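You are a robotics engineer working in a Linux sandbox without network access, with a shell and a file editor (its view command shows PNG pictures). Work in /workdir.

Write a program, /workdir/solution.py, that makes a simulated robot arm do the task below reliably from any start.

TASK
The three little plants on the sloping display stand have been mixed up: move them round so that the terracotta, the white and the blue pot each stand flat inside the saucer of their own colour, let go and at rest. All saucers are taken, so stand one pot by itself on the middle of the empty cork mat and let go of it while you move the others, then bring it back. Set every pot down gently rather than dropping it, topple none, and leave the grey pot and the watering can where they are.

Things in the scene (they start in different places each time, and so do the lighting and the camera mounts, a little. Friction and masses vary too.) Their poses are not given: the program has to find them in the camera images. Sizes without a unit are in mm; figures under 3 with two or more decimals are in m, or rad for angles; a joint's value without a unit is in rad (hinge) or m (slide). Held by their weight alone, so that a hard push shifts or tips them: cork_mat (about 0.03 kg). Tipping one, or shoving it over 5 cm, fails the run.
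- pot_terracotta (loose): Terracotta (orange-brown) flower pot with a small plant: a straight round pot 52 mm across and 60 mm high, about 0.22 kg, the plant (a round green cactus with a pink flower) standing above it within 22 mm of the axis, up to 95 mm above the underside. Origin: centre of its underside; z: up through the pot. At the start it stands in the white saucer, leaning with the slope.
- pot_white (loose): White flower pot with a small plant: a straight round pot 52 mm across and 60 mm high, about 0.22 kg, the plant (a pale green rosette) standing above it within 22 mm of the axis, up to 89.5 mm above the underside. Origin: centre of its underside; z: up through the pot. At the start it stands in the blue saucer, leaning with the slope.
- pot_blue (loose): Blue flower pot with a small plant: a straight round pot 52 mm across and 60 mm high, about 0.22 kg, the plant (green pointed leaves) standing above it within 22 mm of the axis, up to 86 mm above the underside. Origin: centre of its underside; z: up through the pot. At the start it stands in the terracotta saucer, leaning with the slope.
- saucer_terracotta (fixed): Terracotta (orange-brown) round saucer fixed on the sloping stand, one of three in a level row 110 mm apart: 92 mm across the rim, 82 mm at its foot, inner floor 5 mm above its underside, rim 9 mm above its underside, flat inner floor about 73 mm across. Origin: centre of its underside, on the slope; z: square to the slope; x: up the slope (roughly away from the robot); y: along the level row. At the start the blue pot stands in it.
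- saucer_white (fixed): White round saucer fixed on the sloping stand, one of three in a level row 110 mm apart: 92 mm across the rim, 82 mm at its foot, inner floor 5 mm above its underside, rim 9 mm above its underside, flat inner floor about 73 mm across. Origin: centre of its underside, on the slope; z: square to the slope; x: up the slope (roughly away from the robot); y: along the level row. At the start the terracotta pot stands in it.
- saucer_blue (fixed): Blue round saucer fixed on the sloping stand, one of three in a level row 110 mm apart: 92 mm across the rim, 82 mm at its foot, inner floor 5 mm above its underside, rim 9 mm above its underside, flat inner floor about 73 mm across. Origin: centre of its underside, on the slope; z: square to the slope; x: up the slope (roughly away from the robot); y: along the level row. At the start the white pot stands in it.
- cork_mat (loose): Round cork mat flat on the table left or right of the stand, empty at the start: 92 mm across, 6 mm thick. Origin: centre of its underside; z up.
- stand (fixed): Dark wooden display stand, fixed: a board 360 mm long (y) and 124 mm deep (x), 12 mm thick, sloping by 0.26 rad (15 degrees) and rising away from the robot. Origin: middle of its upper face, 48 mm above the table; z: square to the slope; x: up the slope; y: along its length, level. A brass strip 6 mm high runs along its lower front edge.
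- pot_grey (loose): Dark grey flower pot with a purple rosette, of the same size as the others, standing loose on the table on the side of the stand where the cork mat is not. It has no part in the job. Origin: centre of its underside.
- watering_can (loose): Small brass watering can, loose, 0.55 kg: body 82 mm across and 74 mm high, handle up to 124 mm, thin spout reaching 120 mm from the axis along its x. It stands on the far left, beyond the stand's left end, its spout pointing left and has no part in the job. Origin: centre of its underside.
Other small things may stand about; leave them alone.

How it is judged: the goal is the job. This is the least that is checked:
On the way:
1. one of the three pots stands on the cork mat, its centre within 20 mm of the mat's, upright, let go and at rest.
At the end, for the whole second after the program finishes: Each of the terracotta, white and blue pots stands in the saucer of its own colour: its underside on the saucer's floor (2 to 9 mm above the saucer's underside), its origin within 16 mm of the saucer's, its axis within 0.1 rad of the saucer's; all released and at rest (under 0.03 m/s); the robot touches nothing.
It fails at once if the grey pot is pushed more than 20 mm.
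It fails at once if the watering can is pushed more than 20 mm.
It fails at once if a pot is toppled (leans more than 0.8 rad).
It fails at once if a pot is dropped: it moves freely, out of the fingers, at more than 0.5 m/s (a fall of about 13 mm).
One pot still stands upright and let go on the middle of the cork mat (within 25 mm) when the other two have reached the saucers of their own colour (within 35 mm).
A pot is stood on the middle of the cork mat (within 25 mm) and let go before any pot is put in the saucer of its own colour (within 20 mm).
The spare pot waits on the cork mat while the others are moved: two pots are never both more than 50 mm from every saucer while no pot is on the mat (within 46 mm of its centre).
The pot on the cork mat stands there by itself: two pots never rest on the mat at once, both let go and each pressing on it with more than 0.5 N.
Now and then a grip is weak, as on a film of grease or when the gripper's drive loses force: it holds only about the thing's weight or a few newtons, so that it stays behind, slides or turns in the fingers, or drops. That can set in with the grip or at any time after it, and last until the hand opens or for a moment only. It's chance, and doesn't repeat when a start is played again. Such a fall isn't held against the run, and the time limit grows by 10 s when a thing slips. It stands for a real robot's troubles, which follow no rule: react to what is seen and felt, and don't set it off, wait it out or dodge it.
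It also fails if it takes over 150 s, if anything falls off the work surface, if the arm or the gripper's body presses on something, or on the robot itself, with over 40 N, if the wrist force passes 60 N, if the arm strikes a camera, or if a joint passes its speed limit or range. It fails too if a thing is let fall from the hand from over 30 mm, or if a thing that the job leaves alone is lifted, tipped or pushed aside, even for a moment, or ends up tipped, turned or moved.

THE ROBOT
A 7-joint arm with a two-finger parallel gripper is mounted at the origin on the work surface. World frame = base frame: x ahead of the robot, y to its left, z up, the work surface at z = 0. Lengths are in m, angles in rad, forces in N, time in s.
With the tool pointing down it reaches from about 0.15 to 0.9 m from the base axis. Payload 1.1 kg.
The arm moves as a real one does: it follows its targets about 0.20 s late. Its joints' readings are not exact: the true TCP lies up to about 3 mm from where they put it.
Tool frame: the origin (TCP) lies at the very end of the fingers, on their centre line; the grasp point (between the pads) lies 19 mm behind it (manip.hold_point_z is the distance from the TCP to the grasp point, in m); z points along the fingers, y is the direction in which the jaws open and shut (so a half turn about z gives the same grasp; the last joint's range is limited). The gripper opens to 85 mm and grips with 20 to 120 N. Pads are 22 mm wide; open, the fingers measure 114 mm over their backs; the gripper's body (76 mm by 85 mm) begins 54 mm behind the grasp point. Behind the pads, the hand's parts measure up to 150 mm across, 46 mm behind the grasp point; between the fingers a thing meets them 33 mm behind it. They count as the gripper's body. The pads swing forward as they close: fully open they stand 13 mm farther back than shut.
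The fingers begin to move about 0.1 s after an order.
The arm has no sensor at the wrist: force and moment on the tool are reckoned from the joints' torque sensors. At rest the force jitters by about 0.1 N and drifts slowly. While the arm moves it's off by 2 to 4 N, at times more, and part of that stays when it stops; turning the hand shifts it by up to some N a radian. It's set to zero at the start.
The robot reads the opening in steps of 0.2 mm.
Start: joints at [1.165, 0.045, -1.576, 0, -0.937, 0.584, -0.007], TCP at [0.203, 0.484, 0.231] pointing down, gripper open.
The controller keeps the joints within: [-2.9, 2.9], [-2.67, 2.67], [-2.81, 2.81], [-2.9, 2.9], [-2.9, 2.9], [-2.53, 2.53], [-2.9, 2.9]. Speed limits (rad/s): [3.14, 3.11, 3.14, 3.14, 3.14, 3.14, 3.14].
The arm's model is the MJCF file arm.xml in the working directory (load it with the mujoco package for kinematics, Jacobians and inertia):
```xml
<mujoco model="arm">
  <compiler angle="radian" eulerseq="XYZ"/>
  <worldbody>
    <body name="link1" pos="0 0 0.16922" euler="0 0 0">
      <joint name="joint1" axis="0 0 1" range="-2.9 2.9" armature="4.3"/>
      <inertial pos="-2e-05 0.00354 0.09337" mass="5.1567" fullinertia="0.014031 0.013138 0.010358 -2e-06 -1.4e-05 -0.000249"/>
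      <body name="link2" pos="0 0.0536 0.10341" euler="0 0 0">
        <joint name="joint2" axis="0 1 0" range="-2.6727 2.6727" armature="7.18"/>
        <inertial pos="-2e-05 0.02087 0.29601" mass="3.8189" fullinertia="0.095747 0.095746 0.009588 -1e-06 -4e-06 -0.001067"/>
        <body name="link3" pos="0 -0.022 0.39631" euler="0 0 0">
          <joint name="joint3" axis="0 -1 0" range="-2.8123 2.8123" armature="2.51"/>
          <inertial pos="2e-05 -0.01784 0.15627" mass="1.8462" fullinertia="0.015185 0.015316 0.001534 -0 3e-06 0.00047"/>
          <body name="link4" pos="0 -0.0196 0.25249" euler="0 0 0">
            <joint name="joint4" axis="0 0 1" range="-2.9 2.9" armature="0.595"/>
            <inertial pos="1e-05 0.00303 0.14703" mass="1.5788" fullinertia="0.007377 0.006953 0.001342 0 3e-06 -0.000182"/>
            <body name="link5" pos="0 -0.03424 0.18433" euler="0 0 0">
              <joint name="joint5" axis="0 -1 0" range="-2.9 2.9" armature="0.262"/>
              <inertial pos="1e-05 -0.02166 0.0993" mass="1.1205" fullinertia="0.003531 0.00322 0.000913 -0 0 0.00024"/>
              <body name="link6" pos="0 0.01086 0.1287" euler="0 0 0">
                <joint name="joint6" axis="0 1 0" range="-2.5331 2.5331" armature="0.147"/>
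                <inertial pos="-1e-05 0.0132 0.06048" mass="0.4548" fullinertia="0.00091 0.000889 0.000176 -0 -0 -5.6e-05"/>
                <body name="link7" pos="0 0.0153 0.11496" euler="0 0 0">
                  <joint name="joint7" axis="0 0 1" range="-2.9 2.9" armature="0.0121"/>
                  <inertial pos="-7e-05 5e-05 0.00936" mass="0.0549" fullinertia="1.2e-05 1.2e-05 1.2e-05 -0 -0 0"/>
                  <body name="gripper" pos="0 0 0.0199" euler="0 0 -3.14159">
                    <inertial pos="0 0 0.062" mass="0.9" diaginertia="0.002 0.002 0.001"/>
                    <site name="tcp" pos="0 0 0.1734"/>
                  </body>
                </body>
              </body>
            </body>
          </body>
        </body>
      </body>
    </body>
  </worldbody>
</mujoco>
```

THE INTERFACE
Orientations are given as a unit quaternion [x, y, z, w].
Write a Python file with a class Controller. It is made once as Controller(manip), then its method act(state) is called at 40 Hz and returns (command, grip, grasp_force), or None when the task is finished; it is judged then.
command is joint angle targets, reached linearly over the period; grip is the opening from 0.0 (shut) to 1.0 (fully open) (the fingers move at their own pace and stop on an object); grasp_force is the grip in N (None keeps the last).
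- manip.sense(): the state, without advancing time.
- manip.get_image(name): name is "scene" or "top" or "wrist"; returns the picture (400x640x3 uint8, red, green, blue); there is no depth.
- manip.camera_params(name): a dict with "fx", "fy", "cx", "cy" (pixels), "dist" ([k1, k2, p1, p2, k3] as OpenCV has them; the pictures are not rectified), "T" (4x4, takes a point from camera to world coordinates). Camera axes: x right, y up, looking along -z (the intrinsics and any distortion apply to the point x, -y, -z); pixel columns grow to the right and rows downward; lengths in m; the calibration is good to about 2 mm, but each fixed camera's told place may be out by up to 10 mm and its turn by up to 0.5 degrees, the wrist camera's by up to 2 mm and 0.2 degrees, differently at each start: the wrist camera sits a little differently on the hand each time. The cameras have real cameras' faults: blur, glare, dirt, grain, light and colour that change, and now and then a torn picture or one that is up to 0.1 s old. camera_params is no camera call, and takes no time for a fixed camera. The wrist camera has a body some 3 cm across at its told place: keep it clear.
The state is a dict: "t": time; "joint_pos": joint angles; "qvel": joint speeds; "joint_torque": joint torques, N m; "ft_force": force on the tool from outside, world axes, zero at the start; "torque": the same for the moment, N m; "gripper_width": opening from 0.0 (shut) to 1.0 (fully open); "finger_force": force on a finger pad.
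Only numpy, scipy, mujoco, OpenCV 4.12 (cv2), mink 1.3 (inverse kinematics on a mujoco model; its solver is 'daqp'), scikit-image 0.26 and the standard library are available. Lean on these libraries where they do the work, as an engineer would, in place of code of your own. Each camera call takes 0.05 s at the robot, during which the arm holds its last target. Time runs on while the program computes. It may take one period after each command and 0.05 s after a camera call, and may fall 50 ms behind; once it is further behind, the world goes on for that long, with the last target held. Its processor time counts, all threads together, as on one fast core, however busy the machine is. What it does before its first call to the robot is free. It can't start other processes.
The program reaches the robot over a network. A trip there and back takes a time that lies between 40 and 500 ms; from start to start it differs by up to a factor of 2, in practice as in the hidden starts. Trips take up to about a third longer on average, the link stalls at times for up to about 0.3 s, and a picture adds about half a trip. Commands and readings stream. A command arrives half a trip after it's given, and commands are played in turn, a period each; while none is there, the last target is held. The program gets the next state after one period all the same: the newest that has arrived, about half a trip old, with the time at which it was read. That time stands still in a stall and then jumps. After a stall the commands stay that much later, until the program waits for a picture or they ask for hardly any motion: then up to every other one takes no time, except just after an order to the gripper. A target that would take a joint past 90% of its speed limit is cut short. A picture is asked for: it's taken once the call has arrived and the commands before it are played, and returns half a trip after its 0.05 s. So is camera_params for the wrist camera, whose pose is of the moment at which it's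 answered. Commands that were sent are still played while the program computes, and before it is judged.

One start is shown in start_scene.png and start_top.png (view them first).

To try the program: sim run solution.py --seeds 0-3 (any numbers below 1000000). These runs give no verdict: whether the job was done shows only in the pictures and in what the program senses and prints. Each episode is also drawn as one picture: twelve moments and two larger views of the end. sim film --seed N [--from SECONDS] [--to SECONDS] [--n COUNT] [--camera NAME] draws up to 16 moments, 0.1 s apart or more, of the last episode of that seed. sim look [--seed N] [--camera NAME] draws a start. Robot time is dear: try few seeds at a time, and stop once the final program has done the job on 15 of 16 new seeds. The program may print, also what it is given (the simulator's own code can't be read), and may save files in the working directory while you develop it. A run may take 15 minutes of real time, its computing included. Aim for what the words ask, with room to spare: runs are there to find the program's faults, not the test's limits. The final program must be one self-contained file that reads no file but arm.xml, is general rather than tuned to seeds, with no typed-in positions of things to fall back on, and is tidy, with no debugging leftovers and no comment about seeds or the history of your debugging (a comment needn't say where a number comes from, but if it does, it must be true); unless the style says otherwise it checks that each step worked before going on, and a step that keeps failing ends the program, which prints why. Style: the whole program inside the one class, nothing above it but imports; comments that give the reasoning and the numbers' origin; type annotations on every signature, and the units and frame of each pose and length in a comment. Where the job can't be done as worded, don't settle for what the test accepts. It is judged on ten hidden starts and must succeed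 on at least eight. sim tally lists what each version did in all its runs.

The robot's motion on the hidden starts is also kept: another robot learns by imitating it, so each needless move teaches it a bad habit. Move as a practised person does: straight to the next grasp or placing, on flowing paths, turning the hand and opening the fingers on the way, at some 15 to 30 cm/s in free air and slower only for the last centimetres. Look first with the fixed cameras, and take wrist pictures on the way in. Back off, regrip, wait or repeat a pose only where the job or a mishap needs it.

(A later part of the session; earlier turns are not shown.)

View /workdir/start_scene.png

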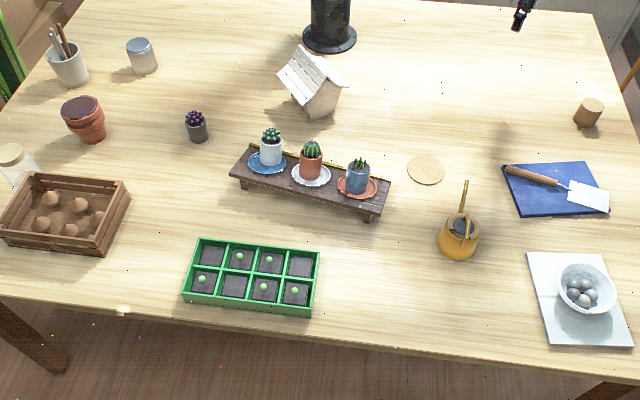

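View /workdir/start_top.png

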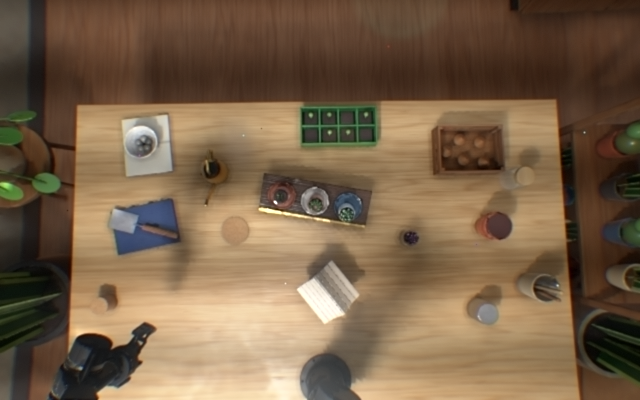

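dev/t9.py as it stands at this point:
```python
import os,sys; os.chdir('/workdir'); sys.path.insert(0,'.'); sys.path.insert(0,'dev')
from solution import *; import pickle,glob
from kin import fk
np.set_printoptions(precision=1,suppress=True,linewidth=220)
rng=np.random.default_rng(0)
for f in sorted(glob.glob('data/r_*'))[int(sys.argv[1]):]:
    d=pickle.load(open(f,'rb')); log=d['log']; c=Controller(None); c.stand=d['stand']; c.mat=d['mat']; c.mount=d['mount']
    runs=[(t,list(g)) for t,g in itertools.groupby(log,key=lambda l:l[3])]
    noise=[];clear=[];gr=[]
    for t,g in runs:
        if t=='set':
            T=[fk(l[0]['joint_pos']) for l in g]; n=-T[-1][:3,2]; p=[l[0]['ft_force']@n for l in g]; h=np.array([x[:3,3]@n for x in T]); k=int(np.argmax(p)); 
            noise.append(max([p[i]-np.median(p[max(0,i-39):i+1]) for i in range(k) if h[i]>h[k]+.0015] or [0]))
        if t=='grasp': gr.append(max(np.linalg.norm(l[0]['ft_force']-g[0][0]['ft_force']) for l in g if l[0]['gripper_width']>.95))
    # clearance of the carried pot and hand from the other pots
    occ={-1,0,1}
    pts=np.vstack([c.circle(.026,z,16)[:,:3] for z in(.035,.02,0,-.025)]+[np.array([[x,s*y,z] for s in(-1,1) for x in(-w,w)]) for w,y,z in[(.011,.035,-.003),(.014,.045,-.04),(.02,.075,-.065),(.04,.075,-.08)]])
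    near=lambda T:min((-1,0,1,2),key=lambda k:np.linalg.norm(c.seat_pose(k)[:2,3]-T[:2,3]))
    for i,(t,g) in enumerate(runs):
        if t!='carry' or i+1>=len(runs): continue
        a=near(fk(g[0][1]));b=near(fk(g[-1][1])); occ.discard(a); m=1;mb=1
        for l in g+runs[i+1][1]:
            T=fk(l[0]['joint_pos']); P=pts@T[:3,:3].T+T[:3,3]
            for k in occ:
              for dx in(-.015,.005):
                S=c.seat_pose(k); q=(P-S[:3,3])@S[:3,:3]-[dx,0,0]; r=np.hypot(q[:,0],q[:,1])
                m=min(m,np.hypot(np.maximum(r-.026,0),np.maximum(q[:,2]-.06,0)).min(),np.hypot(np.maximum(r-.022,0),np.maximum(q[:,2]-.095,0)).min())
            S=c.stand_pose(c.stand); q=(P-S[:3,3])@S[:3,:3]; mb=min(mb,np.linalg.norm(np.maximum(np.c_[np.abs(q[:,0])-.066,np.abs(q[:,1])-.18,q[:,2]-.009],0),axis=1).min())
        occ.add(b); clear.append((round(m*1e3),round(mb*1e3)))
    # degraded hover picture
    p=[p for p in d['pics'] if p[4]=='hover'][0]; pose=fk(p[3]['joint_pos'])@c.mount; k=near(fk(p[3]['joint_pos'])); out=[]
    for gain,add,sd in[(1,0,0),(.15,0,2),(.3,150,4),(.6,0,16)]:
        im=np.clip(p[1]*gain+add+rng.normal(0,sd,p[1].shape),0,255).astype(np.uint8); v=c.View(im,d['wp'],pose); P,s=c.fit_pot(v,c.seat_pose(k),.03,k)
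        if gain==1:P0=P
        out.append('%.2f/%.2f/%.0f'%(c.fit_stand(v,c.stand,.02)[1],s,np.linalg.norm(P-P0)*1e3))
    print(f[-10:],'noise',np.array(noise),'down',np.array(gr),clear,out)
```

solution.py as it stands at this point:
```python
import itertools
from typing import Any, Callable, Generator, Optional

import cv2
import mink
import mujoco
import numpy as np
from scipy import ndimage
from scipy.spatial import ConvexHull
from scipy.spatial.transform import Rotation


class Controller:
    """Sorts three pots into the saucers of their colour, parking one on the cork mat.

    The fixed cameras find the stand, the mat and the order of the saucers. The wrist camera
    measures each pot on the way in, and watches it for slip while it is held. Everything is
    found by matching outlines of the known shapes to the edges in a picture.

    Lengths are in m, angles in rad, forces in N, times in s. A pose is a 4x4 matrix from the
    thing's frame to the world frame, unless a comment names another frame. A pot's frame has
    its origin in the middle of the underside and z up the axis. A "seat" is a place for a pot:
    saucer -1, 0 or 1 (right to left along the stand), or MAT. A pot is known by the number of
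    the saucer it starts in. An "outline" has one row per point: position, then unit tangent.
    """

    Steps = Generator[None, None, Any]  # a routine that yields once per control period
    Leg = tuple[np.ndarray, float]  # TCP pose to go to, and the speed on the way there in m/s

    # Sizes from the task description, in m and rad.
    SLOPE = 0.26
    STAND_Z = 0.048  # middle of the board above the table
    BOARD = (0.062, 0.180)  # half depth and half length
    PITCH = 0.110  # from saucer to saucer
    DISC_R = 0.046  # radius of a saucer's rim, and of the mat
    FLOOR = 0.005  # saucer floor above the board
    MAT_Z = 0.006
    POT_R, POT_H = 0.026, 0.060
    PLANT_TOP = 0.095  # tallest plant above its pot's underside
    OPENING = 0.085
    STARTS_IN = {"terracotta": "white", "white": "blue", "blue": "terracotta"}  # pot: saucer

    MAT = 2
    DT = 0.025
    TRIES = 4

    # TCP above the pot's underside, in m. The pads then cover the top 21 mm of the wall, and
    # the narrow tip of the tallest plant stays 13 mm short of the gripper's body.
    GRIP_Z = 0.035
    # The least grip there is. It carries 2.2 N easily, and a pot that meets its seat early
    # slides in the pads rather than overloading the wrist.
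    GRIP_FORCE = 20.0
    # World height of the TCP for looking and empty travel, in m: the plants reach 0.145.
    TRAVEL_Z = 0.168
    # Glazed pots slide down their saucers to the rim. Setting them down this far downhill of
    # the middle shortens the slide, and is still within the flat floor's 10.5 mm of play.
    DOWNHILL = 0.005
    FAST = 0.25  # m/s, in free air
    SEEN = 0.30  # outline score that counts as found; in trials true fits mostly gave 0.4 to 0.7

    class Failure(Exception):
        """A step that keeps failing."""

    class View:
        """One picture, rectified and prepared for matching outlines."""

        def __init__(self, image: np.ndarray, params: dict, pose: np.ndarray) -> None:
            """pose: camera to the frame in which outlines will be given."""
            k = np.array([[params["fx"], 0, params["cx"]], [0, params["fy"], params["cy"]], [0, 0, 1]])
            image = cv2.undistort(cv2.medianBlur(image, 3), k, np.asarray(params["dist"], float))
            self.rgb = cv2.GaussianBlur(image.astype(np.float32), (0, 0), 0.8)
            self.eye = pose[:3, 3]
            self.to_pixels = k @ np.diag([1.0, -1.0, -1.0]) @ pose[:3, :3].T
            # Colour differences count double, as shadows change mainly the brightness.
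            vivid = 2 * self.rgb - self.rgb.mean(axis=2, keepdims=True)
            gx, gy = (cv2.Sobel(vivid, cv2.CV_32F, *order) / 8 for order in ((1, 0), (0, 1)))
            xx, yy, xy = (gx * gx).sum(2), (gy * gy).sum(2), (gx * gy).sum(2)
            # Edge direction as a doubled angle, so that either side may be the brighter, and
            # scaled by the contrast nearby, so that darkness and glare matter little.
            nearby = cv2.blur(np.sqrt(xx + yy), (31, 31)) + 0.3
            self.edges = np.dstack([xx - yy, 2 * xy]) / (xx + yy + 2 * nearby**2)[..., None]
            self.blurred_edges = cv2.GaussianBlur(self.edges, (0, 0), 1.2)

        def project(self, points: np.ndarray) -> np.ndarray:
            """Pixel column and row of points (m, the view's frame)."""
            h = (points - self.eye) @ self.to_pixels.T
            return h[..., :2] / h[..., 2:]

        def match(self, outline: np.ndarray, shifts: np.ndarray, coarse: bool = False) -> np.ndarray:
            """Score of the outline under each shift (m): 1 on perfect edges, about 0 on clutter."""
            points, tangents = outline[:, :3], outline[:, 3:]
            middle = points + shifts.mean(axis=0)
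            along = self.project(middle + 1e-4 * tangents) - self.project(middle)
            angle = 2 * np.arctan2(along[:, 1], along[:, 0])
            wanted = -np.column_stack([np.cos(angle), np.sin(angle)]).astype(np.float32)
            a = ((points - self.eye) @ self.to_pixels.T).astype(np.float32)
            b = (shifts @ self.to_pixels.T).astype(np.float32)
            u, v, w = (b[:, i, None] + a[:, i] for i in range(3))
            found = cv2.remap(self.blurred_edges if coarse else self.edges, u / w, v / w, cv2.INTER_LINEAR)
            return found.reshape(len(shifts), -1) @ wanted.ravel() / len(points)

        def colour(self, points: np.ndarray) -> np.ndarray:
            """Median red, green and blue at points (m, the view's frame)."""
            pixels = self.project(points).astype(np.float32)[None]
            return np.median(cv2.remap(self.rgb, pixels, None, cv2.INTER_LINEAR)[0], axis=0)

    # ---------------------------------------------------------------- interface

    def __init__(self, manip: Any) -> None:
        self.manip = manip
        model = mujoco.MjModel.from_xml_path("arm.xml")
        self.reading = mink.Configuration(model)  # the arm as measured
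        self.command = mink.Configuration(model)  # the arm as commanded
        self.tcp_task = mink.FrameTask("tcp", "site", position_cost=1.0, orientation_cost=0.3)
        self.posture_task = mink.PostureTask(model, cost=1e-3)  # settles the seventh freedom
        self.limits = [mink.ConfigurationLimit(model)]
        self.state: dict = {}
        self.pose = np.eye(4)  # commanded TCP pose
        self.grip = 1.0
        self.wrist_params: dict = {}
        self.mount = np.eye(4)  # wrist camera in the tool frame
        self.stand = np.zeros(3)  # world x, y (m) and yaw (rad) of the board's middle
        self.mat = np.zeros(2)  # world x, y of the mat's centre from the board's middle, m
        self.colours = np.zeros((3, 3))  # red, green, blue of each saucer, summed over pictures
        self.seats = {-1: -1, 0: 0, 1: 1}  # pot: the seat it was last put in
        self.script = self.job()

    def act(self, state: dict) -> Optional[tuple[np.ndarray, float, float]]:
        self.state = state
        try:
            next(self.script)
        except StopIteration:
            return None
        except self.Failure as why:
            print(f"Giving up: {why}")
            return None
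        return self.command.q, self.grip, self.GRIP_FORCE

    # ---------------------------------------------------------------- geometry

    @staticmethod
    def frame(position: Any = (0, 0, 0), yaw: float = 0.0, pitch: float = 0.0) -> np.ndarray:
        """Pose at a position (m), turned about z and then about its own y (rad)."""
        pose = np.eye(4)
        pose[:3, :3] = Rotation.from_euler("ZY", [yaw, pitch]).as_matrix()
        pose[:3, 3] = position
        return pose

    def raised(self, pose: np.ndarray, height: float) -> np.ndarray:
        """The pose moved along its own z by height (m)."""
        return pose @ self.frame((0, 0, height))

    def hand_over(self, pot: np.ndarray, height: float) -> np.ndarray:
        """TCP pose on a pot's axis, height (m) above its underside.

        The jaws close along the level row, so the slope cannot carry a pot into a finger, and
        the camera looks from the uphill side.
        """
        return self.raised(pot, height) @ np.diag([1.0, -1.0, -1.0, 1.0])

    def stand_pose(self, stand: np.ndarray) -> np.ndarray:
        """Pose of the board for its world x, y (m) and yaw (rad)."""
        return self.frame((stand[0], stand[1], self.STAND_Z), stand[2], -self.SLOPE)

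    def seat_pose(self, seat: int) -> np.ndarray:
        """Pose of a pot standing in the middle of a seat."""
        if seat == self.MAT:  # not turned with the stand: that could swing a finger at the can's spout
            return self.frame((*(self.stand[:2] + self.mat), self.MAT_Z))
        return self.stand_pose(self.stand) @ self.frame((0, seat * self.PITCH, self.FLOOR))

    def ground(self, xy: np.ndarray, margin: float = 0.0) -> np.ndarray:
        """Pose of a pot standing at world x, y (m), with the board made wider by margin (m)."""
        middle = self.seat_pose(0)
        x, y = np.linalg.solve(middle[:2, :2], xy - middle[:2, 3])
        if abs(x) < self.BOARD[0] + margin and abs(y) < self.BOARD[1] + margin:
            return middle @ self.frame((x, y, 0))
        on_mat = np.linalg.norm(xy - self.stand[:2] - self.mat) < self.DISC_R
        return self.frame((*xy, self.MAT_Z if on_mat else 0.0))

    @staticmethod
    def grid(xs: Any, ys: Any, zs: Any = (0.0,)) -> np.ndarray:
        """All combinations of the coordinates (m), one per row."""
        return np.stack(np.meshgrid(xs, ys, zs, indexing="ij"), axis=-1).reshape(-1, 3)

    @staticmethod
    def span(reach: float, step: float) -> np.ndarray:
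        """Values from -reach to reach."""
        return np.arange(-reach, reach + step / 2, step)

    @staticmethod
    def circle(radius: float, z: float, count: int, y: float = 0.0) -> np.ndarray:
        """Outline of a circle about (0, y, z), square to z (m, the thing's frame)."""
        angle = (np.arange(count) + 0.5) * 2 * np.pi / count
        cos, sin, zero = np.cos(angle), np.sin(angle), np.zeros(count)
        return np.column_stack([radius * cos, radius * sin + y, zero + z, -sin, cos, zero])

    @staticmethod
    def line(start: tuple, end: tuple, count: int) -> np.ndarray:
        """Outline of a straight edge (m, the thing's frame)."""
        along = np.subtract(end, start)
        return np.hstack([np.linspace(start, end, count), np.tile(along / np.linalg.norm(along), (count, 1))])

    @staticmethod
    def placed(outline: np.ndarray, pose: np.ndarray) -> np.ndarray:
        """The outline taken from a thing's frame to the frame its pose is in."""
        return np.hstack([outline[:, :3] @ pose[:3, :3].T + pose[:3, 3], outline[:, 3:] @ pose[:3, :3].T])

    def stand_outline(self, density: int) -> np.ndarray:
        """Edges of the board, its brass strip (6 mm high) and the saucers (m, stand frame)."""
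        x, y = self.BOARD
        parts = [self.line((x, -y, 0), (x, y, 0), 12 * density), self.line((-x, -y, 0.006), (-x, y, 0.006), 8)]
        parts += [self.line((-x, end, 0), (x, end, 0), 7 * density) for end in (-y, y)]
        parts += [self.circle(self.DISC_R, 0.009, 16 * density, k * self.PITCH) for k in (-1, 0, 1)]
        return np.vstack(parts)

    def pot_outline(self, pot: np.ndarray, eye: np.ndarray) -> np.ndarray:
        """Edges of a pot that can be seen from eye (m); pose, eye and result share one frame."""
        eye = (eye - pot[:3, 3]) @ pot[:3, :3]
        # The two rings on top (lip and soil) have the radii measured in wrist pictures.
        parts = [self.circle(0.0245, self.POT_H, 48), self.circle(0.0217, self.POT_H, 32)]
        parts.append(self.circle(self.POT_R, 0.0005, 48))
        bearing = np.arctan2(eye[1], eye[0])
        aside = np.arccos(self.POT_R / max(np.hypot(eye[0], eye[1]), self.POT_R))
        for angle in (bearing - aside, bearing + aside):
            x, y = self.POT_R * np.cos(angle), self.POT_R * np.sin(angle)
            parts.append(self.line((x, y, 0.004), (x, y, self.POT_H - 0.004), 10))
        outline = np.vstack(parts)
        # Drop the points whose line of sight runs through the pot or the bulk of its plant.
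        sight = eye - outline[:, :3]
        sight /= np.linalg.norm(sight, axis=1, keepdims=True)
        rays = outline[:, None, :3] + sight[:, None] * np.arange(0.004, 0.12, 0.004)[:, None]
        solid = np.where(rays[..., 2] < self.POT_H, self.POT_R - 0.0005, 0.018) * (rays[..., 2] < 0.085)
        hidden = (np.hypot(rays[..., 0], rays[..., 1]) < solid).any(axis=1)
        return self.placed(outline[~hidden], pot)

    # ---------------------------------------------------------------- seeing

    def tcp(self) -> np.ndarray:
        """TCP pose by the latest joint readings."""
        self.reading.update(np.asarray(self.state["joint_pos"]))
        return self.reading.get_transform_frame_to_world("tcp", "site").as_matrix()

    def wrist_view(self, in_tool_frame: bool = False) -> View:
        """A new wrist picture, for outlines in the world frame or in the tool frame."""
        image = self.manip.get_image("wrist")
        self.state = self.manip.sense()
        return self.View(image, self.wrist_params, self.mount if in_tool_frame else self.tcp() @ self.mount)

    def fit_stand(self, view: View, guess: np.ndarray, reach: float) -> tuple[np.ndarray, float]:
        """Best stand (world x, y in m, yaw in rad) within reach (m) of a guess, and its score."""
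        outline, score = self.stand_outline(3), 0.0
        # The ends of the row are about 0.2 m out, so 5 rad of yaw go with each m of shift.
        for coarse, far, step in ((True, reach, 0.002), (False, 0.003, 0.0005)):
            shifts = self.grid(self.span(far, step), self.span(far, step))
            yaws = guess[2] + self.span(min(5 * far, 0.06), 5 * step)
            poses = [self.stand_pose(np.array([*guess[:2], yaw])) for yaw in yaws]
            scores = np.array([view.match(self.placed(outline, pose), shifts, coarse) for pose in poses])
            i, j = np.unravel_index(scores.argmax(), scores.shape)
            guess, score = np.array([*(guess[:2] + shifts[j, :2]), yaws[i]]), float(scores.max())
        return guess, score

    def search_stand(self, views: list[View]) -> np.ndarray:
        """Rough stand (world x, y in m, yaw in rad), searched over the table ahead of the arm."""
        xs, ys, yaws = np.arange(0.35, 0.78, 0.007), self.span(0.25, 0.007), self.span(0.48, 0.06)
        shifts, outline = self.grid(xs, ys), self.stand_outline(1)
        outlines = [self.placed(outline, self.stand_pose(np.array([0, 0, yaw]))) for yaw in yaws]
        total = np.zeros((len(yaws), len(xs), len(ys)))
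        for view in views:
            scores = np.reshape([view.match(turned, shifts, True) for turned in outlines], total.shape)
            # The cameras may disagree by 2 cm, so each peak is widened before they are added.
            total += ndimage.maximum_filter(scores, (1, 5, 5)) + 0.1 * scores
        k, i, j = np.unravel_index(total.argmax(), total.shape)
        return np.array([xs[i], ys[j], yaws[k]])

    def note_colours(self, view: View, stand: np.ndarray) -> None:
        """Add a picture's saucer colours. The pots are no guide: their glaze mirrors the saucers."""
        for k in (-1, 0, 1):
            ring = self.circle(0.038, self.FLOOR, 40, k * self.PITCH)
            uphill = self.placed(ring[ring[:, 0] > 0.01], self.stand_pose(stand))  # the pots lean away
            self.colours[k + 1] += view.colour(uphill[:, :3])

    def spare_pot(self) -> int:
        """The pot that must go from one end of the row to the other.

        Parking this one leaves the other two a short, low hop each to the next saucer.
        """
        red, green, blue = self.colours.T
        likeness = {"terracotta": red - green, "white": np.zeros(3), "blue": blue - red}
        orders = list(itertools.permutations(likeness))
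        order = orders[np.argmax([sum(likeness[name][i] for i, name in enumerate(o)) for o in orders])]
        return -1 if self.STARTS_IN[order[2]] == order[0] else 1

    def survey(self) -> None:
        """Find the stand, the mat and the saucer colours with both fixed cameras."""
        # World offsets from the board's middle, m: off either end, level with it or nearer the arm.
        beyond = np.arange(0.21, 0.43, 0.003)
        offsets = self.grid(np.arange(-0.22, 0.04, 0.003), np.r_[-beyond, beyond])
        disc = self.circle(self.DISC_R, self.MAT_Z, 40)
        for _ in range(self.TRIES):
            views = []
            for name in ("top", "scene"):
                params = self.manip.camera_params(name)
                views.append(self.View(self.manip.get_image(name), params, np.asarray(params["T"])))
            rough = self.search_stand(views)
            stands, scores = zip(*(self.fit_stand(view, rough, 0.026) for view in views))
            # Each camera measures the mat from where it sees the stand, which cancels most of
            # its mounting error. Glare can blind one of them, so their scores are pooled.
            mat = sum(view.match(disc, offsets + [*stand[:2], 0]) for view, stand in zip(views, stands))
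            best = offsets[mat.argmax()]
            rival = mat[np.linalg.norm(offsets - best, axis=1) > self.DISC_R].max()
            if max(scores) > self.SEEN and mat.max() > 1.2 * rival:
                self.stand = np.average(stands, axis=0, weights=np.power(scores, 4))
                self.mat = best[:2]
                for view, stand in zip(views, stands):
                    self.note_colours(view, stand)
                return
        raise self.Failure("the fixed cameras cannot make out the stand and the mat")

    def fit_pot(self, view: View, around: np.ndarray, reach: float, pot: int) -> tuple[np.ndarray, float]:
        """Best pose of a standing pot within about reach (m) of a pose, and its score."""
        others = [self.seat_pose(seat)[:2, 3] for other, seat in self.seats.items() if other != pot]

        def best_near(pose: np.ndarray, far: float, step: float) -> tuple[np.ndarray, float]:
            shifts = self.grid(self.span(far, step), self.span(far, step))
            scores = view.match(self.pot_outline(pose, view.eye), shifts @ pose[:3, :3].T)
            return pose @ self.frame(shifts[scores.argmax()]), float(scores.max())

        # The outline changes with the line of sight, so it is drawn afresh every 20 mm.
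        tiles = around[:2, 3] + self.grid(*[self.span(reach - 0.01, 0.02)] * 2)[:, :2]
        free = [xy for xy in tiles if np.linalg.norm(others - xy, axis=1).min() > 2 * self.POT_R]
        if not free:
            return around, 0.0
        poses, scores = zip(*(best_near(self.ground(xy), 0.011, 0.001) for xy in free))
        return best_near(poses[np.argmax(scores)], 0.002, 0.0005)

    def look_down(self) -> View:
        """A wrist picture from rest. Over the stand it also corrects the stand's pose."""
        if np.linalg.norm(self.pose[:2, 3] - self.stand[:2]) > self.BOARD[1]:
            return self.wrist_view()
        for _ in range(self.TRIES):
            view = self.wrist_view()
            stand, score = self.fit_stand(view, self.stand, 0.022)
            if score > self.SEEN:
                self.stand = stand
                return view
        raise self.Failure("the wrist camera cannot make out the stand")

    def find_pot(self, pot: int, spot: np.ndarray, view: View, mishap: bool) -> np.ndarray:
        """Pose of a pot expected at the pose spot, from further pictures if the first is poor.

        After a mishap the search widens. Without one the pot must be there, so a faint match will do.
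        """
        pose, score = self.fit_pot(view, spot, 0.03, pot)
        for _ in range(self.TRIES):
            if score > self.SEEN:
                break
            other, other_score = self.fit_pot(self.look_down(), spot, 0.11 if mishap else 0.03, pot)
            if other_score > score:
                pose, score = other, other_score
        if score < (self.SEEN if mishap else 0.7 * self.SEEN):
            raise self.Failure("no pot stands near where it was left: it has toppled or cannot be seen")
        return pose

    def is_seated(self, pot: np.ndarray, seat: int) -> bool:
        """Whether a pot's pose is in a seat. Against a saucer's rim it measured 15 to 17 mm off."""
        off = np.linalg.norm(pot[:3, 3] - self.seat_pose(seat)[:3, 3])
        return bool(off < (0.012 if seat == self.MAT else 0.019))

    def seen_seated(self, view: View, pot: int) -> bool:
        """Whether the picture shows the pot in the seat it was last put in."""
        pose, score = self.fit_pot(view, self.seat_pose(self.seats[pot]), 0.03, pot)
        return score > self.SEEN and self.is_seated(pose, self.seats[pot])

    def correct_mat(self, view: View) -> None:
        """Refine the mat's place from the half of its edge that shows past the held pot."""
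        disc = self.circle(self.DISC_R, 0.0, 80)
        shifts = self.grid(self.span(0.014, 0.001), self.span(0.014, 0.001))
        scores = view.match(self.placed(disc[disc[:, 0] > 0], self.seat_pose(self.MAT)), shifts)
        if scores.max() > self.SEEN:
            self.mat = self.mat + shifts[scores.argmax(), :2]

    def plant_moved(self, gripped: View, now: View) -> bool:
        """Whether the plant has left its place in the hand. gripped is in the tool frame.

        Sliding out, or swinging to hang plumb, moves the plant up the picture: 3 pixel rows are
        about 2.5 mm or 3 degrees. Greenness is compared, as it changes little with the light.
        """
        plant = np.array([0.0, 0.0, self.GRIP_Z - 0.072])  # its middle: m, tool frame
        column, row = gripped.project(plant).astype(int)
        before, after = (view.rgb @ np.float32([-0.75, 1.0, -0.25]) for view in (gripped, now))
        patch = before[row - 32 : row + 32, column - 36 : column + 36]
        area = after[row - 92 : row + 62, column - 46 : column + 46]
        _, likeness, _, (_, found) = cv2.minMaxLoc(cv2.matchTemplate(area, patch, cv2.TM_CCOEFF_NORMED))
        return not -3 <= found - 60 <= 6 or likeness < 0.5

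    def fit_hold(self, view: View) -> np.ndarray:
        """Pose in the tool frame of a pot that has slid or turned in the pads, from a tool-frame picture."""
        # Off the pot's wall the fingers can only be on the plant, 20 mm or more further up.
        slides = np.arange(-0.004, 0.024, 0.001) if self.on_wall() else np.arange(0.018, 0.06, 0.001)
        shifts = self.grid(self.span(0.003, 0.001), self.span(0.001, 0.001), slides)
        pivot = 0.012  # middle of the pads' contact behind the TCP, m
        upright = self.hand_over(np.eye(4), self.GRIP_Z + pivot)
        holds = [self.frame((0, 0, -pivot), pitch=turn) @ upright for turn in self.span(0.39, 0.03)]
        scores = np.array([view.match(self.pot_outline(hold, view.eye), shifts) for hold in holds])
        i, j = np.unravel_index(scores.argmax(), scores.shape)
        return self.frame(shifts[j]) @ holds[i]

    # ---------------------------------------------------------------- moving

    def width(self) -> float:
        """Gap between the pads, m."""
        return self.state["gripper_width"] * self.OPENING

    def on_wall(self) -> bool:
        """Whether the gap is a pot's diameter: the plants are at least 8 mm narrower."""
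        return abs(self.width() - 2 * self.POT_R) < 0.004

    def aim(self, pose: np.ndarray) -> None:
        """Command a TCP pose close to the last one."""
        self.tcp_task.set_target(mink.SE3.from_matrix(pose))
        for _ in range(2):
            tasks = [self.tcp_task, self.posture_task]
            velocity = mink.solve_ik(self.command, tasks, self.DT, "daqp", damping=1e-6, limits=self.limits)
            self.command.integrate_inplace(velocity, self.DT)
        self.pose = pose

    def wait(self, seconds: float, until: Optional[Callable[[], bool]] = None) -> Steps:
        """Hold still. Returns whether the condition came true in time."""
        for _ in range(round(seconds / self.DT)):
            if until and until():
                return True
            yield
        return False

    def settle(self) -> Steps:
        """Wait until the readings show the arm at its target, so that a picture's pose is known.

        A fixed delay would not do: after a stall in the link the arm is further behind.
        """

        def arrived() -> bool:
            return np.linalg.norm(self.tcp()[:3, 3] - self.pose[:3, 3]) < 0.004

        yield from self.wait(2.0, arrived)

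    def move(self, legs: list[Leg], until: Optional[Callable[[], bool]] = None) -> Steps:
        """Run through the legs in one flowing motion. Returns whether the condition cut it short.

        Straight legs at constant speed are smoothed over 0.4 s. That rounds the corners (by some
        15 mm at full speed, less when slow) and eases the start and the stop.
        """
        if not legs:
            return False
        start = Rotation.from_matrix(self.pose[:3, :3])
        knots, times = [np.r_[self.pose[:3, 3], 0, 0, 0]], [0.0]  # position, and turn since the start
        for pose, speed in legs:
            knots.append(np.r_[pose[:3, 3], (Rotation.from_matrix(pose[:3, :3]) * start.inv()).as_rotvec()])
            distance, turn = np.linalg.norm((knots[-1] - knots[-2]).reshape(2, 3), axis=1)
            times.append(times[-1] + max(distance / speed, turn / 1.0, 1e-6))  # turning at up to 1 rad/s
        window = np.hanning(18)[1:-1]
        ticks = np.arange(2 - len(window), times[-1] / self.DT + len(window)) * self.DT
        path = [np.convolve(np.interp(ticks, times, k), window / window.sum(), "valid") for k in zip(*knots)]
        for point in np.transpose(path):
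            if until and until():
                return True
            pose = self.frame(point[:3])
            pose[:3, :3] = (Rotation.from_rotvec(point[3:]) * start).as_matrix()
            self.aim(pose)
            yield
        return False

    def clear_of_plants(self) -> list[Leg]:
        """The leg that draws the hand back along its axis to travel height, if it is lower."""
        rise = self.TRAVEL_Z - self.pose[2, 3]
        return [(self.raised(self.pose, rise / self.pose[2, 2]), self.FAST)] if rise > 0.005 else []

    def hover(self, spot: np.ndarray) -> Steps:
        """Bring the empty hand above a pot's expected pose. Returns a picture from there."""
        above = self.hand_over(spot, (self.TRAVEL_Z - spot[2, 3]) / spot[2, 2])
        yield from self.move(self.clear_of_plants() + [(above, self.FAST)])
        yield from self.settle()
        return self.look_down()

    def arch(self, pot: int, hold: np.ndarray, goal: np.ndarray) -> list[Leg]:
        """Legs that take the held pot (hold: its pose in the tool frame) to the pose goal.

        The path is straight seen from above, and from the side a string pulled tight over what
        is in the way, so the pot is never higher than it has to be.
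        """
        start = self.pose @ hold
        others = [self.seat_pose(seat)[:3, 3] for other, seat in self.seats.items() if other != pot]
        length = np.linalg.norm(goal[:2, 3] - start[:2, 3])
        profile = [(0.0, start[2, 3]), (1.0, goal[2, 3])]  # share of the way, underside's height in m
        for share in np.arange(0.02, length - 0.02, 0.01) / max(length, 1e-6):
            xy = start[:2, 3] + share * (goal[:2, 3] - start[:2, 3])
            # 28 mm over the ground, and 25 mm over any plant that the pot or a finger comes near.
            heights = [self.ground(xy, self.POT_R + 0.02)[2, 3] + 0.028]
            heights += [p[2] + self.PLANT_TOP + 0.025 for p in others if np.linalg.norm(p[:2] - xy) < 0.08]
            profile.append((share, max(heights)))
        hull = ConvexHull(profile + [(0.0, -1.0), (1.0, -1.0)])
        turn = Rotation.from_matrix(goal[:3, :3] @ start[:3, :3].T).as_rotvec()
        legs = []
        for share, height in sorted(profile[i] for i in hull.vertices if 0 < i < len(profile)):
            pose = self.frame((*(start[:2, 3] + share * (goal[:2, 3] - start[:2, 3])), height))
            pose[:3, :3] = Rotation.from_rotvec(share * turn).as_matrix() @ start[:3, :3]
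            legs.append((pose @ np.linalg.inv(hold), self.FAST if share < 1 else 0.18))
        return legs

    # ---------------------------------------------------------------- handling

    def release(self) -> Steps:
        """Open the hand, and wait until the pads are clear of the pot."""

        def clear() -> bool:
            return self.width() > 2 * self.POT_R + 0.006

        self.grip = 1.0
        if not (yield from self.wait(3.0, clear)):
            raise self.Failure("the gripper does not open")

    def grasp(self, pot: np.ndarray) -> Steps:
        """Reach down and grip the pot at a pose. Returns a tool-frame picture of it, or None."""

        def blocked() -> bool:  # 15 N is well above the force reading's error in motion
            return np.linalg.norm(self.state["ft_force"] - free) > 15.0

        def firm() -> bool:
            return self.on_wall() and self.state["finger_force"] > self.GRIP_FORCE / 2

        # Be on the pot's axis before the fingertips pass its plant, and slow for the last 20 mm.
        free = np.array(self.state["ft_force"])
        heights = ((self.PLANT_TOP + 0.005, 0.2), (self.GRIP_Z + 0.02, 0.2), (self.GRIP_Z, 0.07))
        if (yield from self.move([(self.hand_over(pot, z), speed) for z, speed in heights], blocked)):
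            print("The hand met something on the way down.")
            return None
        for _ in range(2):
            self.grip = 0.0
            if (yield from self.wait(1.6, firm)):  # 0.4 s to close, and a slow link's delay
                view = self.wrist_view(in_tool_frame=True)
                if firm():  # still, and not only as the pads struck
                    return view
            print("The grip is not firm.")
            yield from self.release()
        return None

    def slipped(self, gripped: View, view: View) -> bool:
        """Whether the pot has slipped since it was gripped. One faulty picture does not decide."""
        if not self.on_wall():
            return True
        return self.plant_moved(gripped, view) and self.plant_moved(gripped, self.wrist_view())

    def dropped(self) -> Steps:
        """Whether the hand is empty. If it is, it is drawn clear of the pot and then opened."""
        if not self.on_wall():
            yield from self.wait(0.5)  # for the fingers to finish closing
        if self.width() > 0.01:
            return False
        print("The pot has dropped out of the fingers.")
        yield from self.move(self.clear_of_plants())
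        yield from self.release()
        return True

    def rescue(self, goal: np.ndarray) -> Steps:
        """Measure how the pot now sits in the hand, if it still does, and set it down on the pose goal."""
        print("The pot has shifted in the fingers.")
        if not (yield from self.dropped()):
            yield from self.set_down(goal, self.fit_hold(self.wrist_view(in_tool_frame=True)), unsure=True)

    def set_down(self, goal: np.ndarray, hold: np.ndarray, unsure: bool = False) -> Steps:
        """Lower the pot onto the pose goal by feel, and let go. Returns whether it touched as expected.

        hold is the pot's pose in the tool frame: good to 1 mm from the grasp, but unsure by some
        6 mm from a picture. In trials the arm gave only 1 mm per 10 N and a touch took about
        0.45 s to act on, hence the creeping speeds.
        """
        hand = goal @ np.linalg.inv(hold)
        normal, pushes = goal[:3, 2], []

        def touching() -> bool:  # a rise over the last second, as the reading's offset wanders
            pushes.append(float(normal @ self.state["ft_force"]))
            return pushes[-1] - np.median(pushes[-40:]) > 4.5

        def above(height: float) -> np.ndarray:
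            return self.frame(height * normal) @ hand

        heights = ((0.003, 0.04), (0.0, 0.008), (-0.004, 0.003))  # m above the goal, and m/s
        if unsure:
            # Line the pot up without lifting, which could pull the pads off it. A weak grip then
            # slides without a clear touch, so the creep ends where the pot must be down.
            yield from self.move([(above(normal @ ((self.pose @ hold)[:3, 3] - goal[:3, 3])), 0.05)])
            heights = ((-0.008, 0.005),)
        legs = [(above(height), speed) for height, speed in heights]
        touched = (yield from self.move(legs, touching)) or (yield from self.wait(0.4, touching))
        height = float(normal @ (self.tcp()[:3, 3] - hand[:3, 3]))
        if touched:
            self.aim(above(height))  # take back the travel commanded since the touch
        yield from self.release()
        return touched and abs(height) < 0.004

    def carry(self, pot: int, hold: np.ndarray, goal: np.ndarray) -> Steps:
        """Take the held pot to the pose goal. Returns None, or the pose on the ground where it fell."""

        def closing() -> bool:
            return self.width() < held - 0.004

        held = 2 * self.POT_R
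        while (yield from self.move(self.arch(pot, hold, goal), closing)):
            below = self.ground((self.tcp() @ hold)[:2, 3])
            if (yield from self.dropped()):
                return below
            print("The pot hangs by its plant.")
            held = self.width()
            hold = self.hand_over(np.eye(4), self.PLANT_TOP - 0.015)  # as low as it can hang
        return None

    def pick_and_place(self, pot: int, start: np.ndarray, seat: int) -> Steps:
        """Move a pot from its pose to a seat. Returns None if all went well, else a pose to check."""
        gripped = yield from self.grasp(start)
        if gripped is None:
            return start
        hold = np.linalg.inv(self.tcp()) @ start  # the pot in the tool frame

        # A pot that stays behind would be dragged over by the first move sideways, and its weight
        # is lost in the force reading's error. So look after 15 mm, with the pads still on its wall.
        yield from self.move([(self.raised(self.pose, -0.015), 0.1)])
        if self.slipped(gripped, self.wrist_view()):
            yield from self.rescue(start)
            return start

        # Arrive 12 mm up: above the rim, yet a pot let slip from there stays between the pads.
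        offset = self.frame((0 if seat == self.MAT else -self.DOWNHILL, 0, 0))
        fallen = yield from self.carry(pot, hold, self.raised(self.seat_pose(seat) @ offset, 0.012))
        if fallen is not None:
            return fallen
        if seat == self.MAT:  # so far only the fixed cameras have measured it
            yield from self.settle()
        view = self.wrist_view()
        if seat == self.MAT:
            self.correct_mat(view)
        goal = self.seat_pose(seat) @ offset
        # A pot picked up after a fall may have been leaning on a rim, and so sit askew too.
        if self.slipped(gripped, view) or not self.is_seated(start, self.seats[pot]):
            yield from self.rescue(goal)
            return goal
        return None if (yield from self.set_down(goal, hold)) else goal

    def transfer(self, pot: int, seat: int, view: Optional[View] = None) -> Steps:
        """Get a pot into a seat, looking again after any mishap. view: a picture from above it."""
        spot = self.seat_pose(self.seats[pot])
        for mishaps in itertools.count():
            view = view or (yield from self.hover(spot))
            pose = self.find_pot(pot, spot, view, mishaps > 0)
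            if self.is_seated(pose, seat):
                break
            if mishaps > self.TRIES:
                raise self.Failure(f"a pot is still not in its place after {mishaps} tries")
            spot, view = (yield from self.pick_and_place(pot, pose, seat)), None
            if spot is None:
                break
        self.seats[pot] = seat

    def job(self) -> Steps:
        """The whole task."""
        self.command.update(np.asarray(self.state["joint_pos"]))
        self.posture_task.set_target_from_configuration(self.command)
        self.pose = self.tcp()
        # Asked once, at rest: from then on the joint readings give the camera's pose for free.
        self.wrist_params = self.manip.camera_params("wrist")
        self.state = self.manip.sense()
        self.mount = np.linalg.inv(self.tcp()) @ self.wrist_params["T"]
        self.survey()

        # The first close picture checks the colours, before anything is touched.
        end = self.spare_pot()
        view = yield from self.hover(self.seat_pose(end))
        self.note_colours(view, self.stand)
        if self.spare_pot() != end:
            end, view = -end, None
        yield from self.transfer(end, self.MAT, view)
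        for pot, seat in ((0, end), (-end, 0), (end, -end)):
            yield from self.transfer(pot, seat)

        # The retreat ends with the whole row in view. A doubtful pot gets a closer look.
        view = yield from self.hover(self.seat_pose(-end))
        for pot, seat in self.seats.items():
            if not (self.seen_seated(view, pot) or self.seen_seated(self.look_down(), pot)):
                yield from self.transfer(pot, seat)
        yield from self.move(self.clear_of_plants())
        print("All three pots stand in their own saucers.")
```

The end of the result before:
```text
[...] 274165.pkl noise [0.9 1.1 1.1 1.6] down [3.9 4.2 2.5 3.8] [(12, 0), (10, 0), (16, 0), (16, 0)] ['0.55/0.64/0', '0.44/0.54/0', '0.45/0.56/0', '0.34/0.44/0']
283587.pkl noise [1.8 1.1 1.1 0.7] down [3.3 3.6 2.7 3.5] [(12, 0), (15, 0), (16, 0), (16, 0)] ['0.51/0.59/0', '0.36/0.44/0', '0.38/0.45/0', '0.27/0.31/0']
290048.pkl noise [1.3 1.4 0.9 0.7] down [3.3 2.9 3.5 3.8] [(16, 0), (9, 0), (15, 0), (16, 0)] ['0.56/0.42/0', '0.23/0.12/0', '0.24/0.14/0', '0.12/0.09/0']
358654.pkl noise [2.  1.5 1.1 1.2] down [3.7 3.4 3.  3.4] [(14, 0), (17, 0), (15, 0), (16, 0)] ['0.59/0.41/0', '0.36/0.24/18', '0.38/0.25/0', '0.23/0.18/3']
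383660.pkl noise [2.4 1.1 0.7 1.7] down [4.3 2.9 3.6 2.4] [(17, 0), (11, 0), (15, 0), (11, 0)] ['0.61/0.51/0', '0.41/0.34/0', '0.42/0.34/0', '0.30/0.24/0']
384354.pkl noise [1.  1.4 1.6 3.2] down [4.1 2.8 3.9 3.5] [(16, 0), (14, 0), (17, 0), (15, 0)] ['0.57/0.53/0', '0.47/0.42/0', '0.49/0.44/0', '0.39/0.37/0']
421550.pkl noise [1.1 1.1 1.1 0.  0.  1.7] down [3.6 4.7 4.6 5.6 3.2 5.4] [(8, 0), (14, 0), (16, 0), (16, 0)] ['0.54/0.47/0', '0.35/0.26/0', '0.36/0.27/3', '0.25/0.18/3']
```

```bash
cd /workdir; python - <<'E'
s=open('solution.py').read()
def rep(a,b):
    global s
    assert s.count(a)==1,a
    s=s.replace(a,b)
rep('''    SEEN = 0.30  # outline score that counts as found; in trials true fits mostly gave 0.4 to 0.7
''','''    # Outline scores. In trials true fits gave 0.36 to 0.7 and empty saucers up to 0.27. A faint
    # match will do only for a thing known to be there, when repeated pictures give no better.
    SEEN, FAINT = 0.30, 0.18
''')
rep('''        for _ in range(self.TRIES):
            view = self.wrist_view()
            stand, score = self.fit_stand(view, self.stand, 0.022)
            if score > self.SEEN:
                self.stand = stand
                return view
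        raise self.Failure("the wrist camera cannot make out the stand")
''','''        views, stands, scores = [], [], []
        while len(views) < self.TRIES and max(scores, default=0.0) < self.SEEN:
            views.append(self.wrist_view())
            stand, score = self.fit_stand(views[-1], self.stand, 0.022)
            stands.append(stand)
            scores.append(score)
        if max(scores) < self.FAINT:
            raise self.Failure("the wrist camera cannot make out the stand")
        self.stand = stands[np.argmax(scores)]
        return views[np.argmax(scores)]
''')
rep("else 0.7 * self.SEEN)","else self.FAINT)")
rep("After a mishap the search widens. Without one the pot must be there, so a faint match will do.","After a mishap the search widens, and the match must be a clear one.")
rep('''        def touching() -> bool:  # a rise over the last second, as the reading's offset wanders
            pushes.append(float(normal @ self.state["ft_force"]))
            return pushes[-1] - np.median(pushes[-40:]) > 4.5
''','''        def gap() -> float:  # the pot's height above the goal by the joint readings, m
            return float(normal @ (self.tcp()[:3, 3] - hand[:3, 3]))

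        def touching() -> bool:
            # A rise over the last second, as the reading wanders (by up to 3 N in trials). Higher
            # up it must be firmer, 0.4 N per mm, since a false touch there would drop the pot.
            pushes.append(float(normal @ self.state["ft_force"]))
            return pushes[-1] - np.median(pushes[-40:]) > 4.5 + 400 * max(gap(), 0.0)
''')
rep('''        height = float(normal @ (self.tcp()[:3, 3] - hand[:3, 3]))
        if touched:
            self.aim(above(height))  # take back the travel commanded since the touch
        yield from self.release()
        return touched and abs(height) < 0.004
''','''        stopped_at = gap()
        if touched:
            self.aim(above(stopped_at))  # take back the travel commanded since the touch
        yield from self.release()
        return touched and abs(stopped_at) < 0.004
''')
open('solution.py','w').write(s)
t=open('dev/t9.py').read()
t=t.replace("m=min(m,np.hypot(np.maximum(r-.026,0),np.maximum(q[:,2]-.06,0)).min(),np.hypot(np.maximum(r-.022,0),np.maximum(q[:,2]-.095,0)).min())","""D=np.minimum(np.hypot(np.maximum(r-.026,0),np.maximum(q[:,2]-.06,0)),np.hypot(np.maximum(r-.022,0),np.maximum(q[:,2]-.095,0)))
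                if D.min()<m: m=D.min(); w=(a,b,k,pts[D.argmin()]*1e3,q[D.argmin()]*1e3)""").replace("            S=c.stand_pose","            if l[3]!='carry' or min(np.linalg.norm(c.seat_pose(j)[:2,3]-(T@[0,0,.035,1])[:2]) for j in(a,b))<.02: continue\n            S=c.stand_pose").replace("occ.add(b);","occ.add(b); m<.0125 and print('    ',w);").replace("[(1,0,0),(.15,0,2),(.3,150,4),(.6,0,16)]","[]")
open('dev/t9.py','w').write(t)
E
python dev/t9.py 0
```

```text
     (1, 2, 0, array([-20.,  75., -65.]), array([ -5.3,  28.8, 100.4]))
890450.pkl noise [0.8 2.7 1.3 2. ] down [3.5 3.6 3.6 3.1] [(9, 57), (17, 15), (16, 22), (16, 22)] []
890717.pkl noise [2.2 2.  1.7 1.1] down [4.8 3.8 4.1 2.8] [(17, 13), (16, 19), (16, 20), (16, 65)] []
     (-1, 2, 0, array([ 20., -75., -65.]), array([ -0.7, -29.9, 101. ]))
890718.pkl noise [0.9 1.1 2.  1.5] down [4.8 3.  4.  3.5] [(10, 8), (16, 19), (16, 19), (17, 21)] []
895768.pkl noise [1.  2.3 1.6 1.8] down [5.2 3.6 3.4 2.9] [(20, 60), (13, 7), (16, 21), (20, 21)] []
101590.pkl noise [1.5 1.5 0. ] down [3.7 3.9 3.3] [(22, 66), (18, 18)] []
     (1, 2, 0, array([-20.,  75., -65.]), array([ -8.2,  30.4, 100.9]))
142721.pkl noise [] down [5.4] [(11, 56)] []
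     (1, 2, 0, array([ 20.,  75., -65.]), array([  1.4,  32.1, 100.6]))
     (2, -1, 1, array([25.5, -5.1, 35. ]), array([-30.3,  -4.1,  98.3]))
267301.pkl noise [2.3 1.  1.5 0.8] down [3.5 4.2 3.4 4.2] [(12, 12), (14, 20), (16, 19), (9, 54)] []
     (1, 2, 0, array([ 20.,  75., -65.]), array([  1.8,  33. , 100.5]))
     (0, 1, -1, array([-20.,  75., -65.]), array([ -5.3,  30.3, 100.6]))
274165.pkl noise [0.9 1.1 1.1 1.6] down [3.9 4.2 2.5 3.8] [(12, 19), (10, 21), (16, 21), (16, 20)] []
     (1, 2, 0, array([ 20.,  75., -65.]), array([ 2.6, 32.4, 99.9]))
283587.pkl noise [1.8 1.1 1.1 0.7] down [3.3 3.6 2.7 3.5] [(12, 26), (15, 15), (16, 16), (16, 21)] []
     (0, -1, 1, array([ 20., -75., -65.]), array([  3.3, -28.8, 100.9]))
290048.pkl noise [1.3 1.4 0.9 0.7] down [3.3 2.9 3.5 3.8] [(16, 8), (9, 19), (15, 19), (16, 66)] []
358654.pkl noise [2.  1.5 1.1 1.2] down [3.7 3.4 3.  3.4] [(14, 61), (17, 9), (15, 22), (16, 22)] []
     (0, -1, 1, array([ 20., -75., -65.]), array([ -1.6, -31.8, 100.9]))
     (2, 1, -1, array([25.5,  5.1, 35. ]), array([-30.9,   8.9,  99.7]))
383660.pkl noise [2.4 1.1 0.7 1.7] down [4.3 2.9 3.6 2.4] [(17, 8), (11, 8), (15, 9), (11, 60)] []
384354.pkl noise [1.  1.4 1.6 3.2] down [4.1 2.8 3.9 3.5] [(16, 7), (14, 8), (17, 17), (15, 22)] []
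     (1, 2, 0, array([-20.,  75., -65.]), array([-4.9, 28.3, 99.6]))
421550.pkl noise [1.1 1.1 1.1 0.  0.  1.7] down [3.6 4.7 4.6 5.6 3.2 5.4] [(8, 20), (14, 17), (16, 19), (16, 58)] []
```

```bash
cd /workdir; python - <<'E'
s=open('solution.py').read()
s=s.replace("and 25 mm over any plant","and 30 mm over any plant").replace("self.PLANT_TOP + 0.025 for p in others if np.linalg.norm(p[:2] - xy) < 0.08]","self.PLANT_TOP + 0.03 for p in others if np.linalg.norm(p[:2] - xy) < 0.085]")
open('solution.py','w').write(s)
E
(cat solution.py dev/wrap.py dev/inj.py; echo "    FAULTS=[(1,'carry',52,12,.85),(3,'lift',1,6,.62),(4,'set',1,4,.62),(4,'carry',14,1,.62)]") > dev/faultA.py
sim run dev/faultA.py --seeds 2
```

```text
seed 2: ran (49.28 s, 0.6 s of it while the program computed)
  peaks (forces smoothed over 0.04 s; joint_speed as a share of its limit): {'wrist_N': 15.7, 'joint_speed': 0.19}
  printed:
      0.2 stand [ 0.581 -0.01  -0.208] 0.51
      0.2 stand [ 0.573 -0.002 -0.197] 0.47
      4.2 stand [ 0.572 -0.012 -0.201] 0.59
      4.2 pot 1 seat 1 [-15.8   3.5  -0. ] 0.64
      8.4 INJECT carry 1
      9.2 mat [-0.076  0.33 ] [-5.  0.]
    The pot has shifted in the fingers.
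      9.8 hold [ 1. -1. 47.] tilt -0.00 w 50.7 f 10.6
     13.3 set False h -8.0 peak 3 3.4s
     14.8 pot 1 seat 1 [-146.7  197.6   -9.4] 0.61
     17.2 pot 0 seat 0 [-1.4  1.7 -0. ] 0.60
     22.9 set True h 0.1 peak 11 1.7s
     25.3 pot -1 seat -1 [-2.5 -3.9  0. ] 0.48
     27.4 INJECT lift 3
     31.3 set True h -0.1 peak 14 1.8s
     34.0 pot 1 seat 2 [ 6.5 -0.5  0. ] 0.60
     37.3 INJECT carry 4
    The pot has shifted in the fingers.
     41.0 hold [-1. -1. 41.] tilt -0.00 w 50.4 f 23.9
     41.0 INJECT set 4
     45.5 set False h -8.0 peak 16 4.5s
     46.9 pot 1 seat 2 [  42.8 -436.    42.8] 0.61
     47.8 pot -1 seat 0 [-5.   1.5 -0. ] 0.45
     47.8 pot 0 seat 1 [-14.8   0.5   0. ] 0.50
     47.8 pot 1 seat -1 [-15.3  -0.5   0. ] 0.61
    All three pots stand in their own saucers.
    data/r_1799221709654.pkl
seed 2 drawn, picture: /workdir/pics/film_22_2.png
1 run
```

```bash
cd /workdir; python - <<'E'
s=open('solution.py').read()
a='''        yield from self.move(self.clear_of_plants() + [(above, self.FAST)])
        yield from self.settle()
'''
assert a in s
s=s.replace(a,'''        if np.linalg.norm(above[:3, 3] - self.pose[:3, 3]) > 0.01:
            yield from self.move(self.clear_of_plants() + [(above, self.FAST)])
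        yield from self.settle()
''')
open('solution.py','w').write(s)
E
(cat solution.py dev/wrap.py dev/inj.py; echo "    FAULTS=[(1,'carry',37,10,.9),(4,'carry',9,8,.66),(5,'carry',9,8,.66)]") > dev/faultA.py
sim run dev/faultA.py --seeds 2
```

```text
seed 2: ran (14.59 s, 0.81 s of it while the program computed)
  peaks (forces smoothed over 0.04 s; joint_speed as a share of its limit): {'wrist_N': 13.18, 'joint_speed': 0.15}
  printed:
      0.2 stand [ 0.581 -0.01  -0.208] 0.51
      0.2 stand [ 0.573 -0.002 -0.197] 0.47
      4.2 stand [ 0.572 -0.012 -0.201] 0.59
      4.2 pot 1 seat 1 [-15.8   3.5  -0. ] 0.64
      8.0 INJECT carry 1
      9.0 mat [-0.076  0.33 ] [-7.  2.]
    The pot has shifted in the fingers.
    The pot has dropped out of the fingers.
     11.4 pot 1 seat 1 [-125.6  208.2  -15. ] 0.17
     11.7 pot 1 seat 1 [-120.9  196.4  -16.3] 0.20
     12.2 pot 1 seat 1 [-120.9  196.4  -16.3] 0.21
     12.6 pot 1 seat 1 [-120.9  196.4  -16.3] 0.20
     13.1 pot 1 seat 1 [-120.8  196.   -16.3] 0.19
    Giving up: no pot stands near where it was left: it has toppled or cannot be seen
    data/r_1799221758739.pkl
seed 2 drawn, picture: /workdir/pics/film_23_2.png
1 run
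```

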